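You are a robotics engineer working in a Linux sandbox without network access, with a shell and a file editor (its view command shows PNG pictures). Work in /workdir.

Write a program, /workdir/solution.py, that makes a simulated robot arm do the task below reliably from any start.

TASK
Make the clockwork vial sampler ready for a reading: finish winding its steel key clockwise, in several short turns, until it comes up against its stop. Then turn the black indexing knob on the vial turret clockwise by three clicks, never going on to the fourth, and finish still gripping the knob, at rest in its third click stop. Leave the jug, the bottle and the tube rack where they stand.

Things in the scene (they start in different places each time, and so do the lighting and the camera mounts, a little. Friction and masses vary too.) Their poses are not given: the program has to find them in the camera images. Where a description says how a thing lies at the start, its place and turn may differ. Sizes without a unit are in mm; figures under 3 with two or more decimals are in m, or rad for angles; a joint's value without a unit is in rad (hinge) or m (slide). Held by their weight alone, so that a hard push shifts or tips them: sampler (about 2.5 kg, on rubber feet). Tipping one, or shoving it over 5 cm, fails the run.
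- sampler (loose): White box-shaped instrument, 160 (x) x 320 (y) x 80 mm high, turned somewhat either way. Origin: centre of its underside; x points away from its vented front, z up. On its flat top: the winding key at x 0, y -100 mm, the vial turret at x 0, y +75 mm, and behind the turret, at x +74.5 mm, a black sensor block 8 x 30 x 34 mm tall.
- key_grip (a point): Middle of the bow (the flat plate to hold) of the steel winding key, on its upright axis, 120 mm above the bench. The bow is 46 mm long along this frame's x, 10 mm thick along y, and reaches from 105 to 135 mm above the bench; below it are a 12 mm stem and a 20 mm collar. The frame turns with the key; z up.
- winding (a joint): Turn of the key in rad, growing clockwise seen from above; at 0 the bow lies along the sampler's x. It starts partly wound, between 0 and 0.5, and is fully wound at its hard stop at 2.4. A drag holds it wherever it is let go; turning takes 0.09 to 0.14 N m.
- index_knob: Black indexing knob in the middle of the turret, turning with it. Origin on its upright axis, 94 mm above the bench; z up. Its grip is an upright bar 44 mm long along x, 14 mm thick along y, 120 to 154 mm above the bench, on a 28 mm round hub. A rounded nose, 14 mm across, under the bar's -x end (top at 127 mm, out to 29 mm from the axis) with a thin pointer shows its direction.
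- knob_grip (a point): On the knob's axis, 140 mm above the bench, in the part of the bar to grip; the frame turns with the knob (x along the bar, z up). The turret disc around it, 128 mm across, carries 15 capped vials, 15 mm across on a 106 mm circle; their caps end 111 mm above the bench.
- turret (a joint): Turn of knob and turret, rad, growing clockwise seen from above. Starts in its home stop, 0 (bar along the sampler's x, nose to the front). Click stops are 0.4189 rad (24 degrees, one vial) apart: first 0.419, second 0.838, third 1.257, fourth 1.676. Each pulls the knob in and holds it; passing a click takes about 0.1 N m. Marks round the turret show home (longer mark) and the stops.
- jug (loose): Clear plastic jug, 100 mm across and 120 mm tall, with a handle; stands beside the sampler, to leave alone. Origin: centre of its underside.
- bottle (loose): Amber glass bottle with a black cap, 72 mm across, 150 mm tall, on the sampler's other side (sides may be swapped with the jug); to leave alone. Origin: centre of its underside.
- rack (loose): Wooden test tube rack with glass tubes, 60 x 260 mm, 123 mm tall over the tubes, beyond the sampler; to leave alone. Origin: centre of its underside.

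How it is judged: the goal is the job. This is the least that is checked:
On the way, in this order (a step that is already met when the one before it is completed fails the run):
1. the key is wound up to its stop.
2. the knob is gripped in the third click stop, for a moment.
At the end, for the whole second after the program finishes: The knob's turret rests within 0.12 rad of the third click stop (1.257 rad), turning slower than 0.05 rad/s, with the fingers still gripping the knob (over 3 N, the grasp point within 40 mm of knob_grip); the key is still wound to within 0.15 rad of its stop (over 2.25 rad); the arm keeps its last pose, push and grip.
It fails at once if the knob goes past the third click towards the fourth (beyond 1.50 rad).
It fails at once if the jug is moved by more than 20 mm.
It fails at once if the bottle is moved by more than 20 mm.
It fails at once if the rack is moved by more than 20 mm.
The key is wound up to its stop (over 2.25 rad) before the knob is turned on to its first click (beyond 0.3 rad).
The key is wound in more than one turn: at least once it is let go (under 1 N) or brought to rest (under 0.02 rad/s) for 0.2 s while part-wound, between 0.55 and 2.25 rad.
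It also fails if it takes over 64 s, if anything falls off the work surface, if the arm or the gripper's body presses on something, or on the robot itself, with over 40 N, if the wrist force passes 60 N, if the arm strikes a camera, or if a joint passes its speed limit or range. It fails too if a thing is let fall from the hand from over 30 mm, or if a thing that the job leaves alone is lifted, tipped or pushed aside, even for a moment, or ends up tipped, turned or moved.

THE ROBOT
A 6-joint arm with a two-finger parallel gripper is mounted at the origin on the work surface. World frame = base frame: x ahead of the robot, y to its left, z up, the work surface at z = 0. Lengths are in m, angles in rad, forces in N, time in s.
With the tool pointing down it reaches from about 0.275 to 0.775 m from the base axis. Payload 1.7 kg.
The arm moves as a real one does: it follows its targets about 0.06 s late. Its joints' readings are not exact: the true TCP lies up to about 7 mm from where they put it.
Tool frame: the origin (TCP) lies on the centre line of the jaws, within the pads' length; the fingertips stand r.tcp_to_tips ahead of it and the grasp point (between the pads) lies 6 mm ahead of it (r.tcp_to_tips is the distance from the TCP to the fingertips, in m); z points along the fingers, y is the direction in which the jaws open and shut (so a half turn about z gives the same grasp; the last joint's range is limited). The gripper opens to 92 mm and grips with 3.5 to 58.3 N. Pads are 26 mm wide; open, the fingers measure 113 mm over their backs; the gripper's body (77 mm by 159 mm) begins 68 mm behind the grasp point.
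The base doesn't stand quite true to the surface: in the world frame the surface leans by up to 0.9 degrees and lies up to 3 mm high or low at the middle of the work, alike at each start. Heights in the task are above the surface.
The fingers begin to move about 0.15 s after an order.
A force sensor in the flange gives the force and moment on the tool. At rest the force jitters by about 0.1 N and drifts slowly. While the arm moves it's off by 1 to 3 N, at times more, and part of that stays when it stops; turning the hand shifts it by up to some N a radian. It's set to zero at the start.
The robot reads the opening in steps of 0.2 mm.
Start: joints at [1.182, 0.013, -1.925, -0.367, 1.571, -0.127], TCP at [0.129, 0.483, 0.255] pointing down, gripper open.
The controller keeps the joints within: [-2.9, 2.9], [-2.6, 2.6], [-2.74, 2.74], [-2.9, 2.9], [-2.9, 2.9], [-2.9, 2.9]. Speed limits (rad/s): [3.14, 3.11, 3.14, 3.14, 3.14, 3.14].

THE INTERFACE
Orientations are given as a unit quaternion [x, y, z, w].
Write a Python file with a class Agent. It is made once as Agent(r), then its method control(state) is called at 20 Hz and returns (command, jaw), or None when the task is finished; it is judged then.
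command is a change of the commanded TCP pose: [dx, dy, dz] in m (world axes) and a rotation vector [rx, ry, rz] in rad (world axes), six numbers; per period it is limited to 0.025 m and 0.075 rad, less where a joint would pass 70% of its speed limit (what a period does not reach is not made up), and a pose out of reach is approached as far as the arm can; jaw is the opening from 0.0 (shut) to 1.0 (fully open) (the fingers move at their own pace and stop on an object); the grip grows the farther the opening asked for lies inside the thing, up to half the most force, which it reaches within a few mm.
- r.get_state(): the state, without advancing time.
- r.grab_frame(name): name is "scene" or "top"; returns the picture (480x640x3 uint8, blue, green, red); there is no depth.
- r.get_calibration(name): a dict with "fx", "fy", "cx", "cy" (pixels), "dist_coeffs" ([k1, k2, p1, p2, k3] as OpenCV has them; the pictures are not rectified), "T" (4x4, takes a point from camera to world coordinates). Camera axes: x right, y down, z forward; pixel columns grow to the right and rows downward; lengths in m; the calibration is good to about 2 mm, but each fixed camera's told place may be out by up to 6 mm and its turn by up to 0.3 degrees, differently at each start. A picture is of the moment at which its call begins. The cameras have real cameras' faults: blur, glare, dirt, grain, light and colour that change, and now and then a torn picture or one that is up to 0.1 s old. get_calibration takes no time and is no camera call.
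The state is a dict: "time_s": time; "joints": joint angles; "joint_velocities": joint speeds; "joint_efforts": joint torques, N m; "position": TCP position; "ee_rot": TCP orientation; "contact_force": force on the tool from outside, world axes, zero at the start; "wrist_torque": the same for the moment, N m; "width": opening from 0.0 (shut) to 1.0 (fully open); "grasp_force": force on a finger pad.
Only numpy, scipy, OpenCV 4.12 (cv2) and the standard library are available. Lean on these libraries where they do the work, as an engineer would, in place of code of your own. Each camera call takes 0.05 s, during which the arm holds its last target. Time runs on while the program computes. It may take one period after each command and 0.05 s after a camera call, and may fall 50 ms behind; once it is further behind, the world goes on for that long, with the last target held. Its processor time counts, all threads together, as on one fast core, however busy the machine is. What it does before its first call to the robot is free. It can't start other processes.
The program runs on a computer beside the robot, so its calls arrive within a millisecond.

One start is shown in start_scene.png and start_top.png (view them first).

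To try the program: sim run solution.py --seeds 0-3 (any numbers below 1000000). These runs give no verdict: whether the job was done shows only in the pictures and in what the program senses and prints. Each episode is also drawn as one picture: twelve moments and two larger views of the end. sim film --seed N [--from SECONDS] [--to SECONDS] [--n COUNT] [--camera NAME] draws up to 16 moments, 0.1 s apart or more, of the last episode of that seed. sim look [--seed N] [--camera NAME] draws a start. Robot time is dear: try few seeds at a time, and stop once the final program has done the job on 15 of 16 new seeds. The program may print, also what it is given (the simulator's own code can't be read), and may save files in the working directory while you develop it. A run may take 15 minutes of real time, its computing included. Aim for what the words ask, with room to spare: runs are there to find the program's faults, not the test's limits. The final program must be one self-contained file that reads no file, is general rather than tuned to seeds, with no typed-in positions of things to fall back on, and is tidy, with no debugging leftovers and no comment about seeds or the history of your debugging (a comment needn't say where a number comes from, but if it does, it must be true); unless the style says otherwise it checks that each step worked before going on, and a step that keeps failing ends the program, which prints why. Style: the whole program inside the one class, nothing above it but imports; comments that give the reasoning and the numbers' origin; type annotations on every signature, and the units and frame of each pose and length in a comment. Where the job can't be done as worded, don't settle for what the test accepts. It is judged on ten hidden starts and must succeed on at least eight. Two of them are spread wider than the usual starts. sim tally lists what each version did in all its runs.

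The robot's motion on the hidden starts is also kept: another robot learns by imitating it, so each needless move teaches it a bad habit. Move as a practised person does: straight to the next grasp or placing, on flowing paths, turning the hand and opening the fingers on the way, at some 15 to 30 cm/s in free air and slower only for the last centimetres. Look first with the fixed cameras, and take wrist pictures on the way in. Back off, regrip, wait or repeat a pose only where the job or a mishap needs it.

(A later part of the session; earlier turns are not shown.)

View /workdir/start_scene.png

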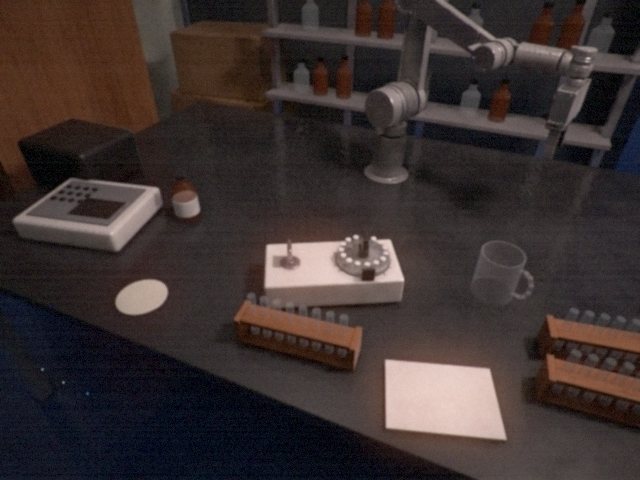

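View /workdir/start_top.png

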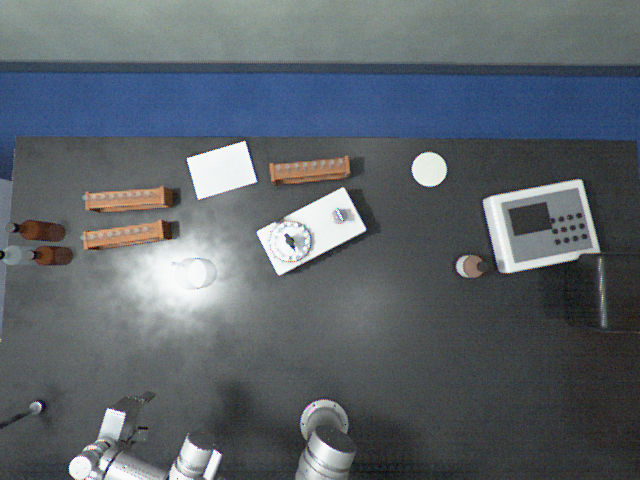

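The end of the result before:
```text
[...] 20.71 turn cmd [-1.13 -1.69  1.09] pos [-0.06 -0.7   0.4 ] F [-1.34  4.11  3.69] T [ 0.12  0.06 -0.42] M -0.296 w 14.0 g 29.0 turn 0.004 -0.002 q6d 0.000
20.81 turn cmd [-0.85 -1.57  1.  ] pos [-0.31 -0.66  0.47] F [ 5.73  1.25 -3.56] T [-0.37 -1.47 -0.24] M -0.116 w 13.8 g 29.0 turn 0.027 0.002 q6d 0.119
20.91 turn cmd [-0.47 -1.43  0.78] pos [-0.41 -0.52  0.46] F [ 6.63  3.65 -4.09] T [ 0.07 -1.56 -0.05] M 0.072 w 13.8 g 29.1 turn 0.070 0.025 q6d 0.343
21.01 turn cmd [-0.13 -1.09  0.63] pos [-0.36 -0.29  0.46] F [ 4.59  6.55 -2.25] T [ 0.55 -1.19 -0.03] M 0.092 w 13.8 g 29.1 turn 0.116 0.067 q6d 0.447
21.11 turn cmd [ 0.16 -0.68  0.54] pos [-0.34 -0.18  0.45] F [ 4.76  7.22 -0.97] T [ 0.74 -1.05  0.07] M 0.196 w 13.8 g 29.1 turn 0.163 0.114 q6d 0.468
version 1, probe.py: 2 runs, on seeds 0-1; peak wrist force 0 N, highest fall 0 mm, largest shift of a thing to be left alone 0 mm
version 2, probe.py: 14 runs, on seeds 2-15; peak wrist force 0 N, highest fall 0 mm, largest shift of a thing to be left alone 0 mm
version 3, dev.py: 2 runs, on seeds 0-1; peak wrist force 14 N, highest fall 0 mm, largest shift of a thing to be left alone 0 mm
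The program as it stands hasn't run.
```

```bash
cd /workdir; sim film --seed 1 --from 4.8 --to 6.3 --n 4 --camera scene; sim film --seed 0 --from 0 --to 25 --n 4 --camera top; python3 -c "
import cv2,glob
for f in glob.glob('pics/*'):print(f,cv2.imread(f).shape)"
```

```text
picture: /workdir/pics/part_0_1.png
picture: /workdir/pics/part_1_0.png
pics/part_0_1.png (900, 1200, 3)
pics/film_18_0.png (1125, 1200, 3)
pics/film_18_1.png (1125, 1200, 3)
pics/part_1_0.png (900, 1200, 3)
```

```bash
cd /workdir; python3 -c "
import cv2,numpy as np
o=[]
for f,(x,y) in(('pics/part_0_1.png',(290,230)),('pics/part_1_0.png',(330,270))):
  im=cv2.imread(f,0);a=im[:450,:600];b=im[450:,600:]
  c=np.dstack([a,a,b])[y-80:y+80,x-100:x+100];o.append(cv2.resize(c,None,fx=4.5,fy=4.5,interpolation=2))
cv2.imwrite('z0.png',np.hstack(o))"
```

View /workdir/z0.png

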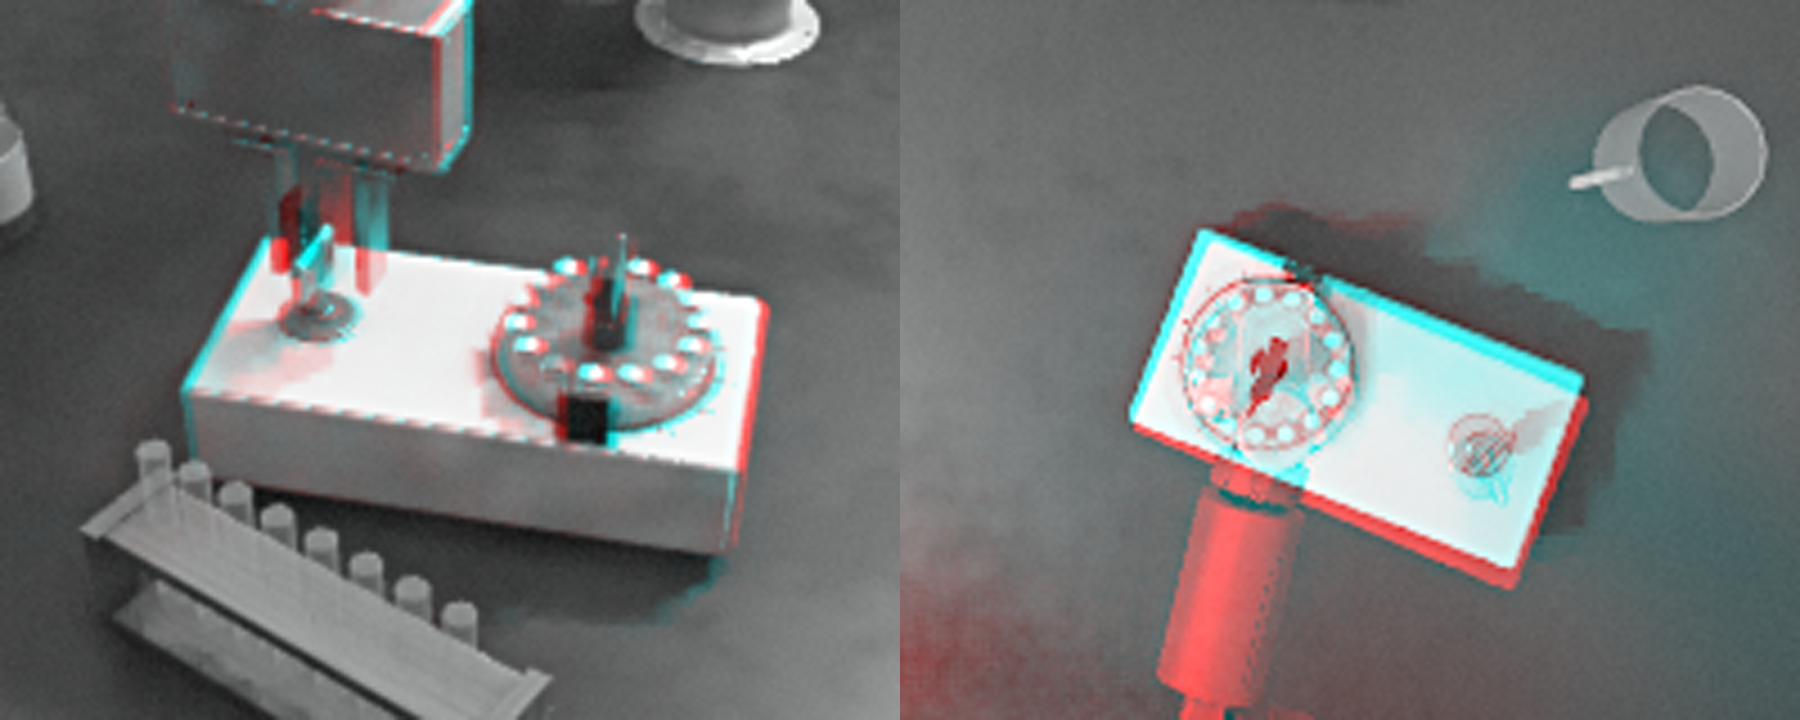

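```bash
cd /workdir; cat > an2.py <<'E'
import pickle,glob,sys,numpy as np
from scipy.spatial.transform import Rotation as R
np.set_printoptions(precision=2,suppress=True,linewidth=200)
for f in sorted(glob.glob('logs/*.pkl'))[-2:]:
    sv,L=pickle.load(open(f,'rb'));g=lambda k:np.array([l[k] for l in L]);t=g('time_s')
    yaw=np.unwrap(R.from_quat(g('ee_rot')).as_euler('xyz')[:,2]);F=g('contact_force');T=g('wrist_torque')
    free=(g('width')>.4);z=np.exp(1j*yaw);Fc=F[:,0]+1j*F[:,1]
    m=free&(t<5);A=np.c_[z,z*0+1];b=np.linalg.lstsq(A[m],Fc[m],rcond=None)[0];print(b)
    i=np.flatnonzero(free)
    for k in range(0,len(i)-7,8):
        j=i[k:k+8]
        if np.ptp(t[j])<1: print(f'{t[j].mean():.1f} yaw {yaw[j].mean():.2f}',F[j].mean(0),'res',np.round((Fc-A@b)[j].mean(),1),'T',T[j].mean(0))
    m=(t>20.5);th=sv[0][2]-yaw[m];print(np.c_[th,T[m,2]][:62:2].T)
E
python3 an2.py
```

```text
[ 8.81+0.83j -1.95-8.25j]
0.6 yaw 1.30 [-0.42  0.3   0.09] res (-0-0.2j) T [0.02 0.01 0.01]
1.0 yaw 1.13 [ 1.29  0.04 -0.32] res (0.2-0j) T [ 0.02 -0.04 -0.  ]
1.4 yaw 0.82 [ 3.38 -0.92 -0.33] res (-0.1+0.4j) T [-0.06 -0.13 -0.02]
1.8 yaw 0.50 [ 5.65 -3.58 -0.19] res (0.3-0.3j) T [-0.12 -0.18 -0.05]
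2.2 yaw 0.19 [ 6.21 -5.58  0.02] res (-0.3+0.2j) T [-0.21 -0.22 -0.07]
2.6 yaw -0.13 [ 6.75 -8.39 -0.36] res (-0.1+0.2j) T [-0.31 -0.22 -0.1 ]
3.0 yaw -0.44 [  6.1  -11.3   -0.02] res (-0.2-0j) T [-0.39 -0.21 -0.12]
3.4 yaw -0.71 [  5.33 -13.76  -0.16] res (0.1-0.4j) T [-0.49 -0.18 -0.13]
3.8 yaw -0.77 [  5.02 -13.8   -0.03] res (0.1+0j) T [-0.48 -0.17 -0.15]
4.2 yaw -0.77 [  5.13 -13.75  -0.12] res (0.2+0.1j) T [-0.47 -0.17 -0.14]
4.6 yaw -0.77 [  4.88 -13.74   0.03] res (-0.1+0.1j) T [-0.48 -0.17 -0.14]
15.0 yaw -2.84 [ -9.83 -11.28  -0.75] res (0.3+0.3j) T [-0.4   0.34 -0.09]
15.4 yaw -2.80 [ -9.49 -12.18   0.15] res (0.5-0.2j) T [-0.42  0.34 -0.11]
15.8 yaw -2.41 [ -7.14 -14.37  -0.21] res (0.8+0.3j) T [-0.51  0.28 -0.14]
16.2 yaw -1.87 [ -3.49 -17.    -0.2 ] res (0.3-0.2j) T [-0.58  0.14 -0.16]
16.6 yaw -1.33 [  0.74 -16.29   0.01] res (-0.1+0.2j) T [-0.58 -0.02 -0.17]
17.0 yaw -0.80 [  4.72 -14.16   0.2 ] res (-0-0.2j) T [-0.5  -0.16 -0.14]
17.4 yaw -0.43 [  6.04 -11.14  -0.1 ] res (-0.4+0j) T [-0.39 -0.21 -0.12]
17.8 yaw -0.38 [  6.26 -10.56  -0.05] res (-0.3+0.2j) T [-0.37 -0.22 -0.11]
18.2 yaw -0.38 [  6.45 -10.84   0.07] res (-0.1-0.1j) T [-0.38 -0.22 -0.12]
[[-0.   -0.   -0.    0.    0.03  0.07  0.11  0.16  0.21  0.26  0.3   0.35  0.4   0.44  0.49  0.53  0.58  0.63  0.67  0.72  0.77  0.81  0.86  0.91  0.95  1.    1.05  1.09  1.14  1.19  1.23]
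 [-0.41 -0.41 -0.42 -0.24 -0.05 -0.03  0.07  0.09  0.04 -0.03 -0.07 -0.1  -0.07 -0.03  0.03  0.08  0.09  0.02 -0.03 -0.08 -0.11 -0.09 -0.07  0.01  0.03  0.03 -0.   -0.04 -0.12 -0.13 -0.13]]
[-3.09-4.47j -3.77+4.7j ]
0.6 yaw 1.30 [-0.21  0.45 -0.11] res (0.1-0.1j) T [0.03 0.01 0.  ]
1.0 yaw 1.20 [-1.07  0.02  0.02] res (-0.3-0.2j) T [0.01 0.01 0.01]
1.4 yaw 1.00 [-1.49 -0.34 -0.02] res (0.2-0j) T [-0.01  0.    0.01]
1.8 yaw 0.81 [-2.62 -0.41  0.23] res (0.1+0.2j) T [-0.01  0.01  0.02]
2.2 yaw 0.61 [-3.35 -0.46 -0.01] res (0.4+0.3j) T [-0.01  0.02  0.01]
2.6 yaw 0.42 [-4.83 -0.64  0.37] res (-0-0j) T [-0.01  0.03  0.  ]
3.0 yaw 0.22 [-5.99 -0.43 -0.07] res (-0.2-0.1j) T [-0.01  0.02 -0.01]
3.4 yaw 0.06 [-6.39 -0.14 -0.05] res (0.2-0.2j) T [-0.04  0.01 -0.02]
3.8 yaw 0.01 [-6.71  0.25 -0.26] res (0.1+0.1j) T [-0.01  0.02 -0.02]
4.2 yaw 0.01 [-7.    0.22 -0.1 ] res (-0.2+0j) T [-0.01  0.03 -0.03]
4.6 yaw 0.01 [-7.    0.26  0.12] res (-0.2+0.1j) T [-0.01  0.03 -0.02]
14.9 yaw -2.29 [-4.55 10.12 -0.39] res (0.6+0.2j) T [ 0.03  0.04 -0.19]
15.3 yaw -2.25 [-4.55  9.85  0.03] res (0.7-0.1j) T [ 0.03  0.03 -0.18]
15.7 yaw -1.91 [-6.51  9.16 -0.4 ] res (0.4+0.1j) T [ 0.02  0.04 -0.18]
16.1 yaw -1.38 [-8.44  7.   -0.1 ] res (0.2+0.1j) T [ 0.02  0.05 -0.15]
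16.5 yaw -0.84 [-9.05  4.07 -0.17] res 0j T [ 0.    0.04 -0.11]
16.9 yaw -0.30 [-7.92  1.47  0.12] res (0.1+0.1j) T [-0.    0.04 -0.06]
17.3 yaw 0.10 [-6.23 -0.01 -0.03] res (0.2+0j) T [ 0.    0.03 -0.02]
17.7 yaw 0.16 [-5.98 -0.11 -0.02] res (0.1+0.1j) T [-0.    0.02 -0.02]
18.1 yaw 0.16 [-6.12 -0.3   0.12] res (-0-0.1j) T [-0.01  0.02 -0.02]
[[-0.   -0.    0.    0.03  0.07  0.11  0.16  0.21  0.26  0.3   0.35  0.4   0.44  0.49  0.54  0.58  0.63  0.68  0.73  0.77  0.82  0.87  0.91  0.96  1.01  1.05  1.1   1.15  1.19  1.23  1.26]
 [-0.02 -0.01 -0.    0.02  0.09  0.08  0.07  0.   -0.06 -0.06 -0.07 -0.02  0.01  0.06  0.06  0.02 -0.03 -0.09 -0.11 -0.13 -0.08 -0.03  0.02  0.01 -0.04 -0.09 -0.14 -0.17 -0.17 -0.14 -0.13]]
```

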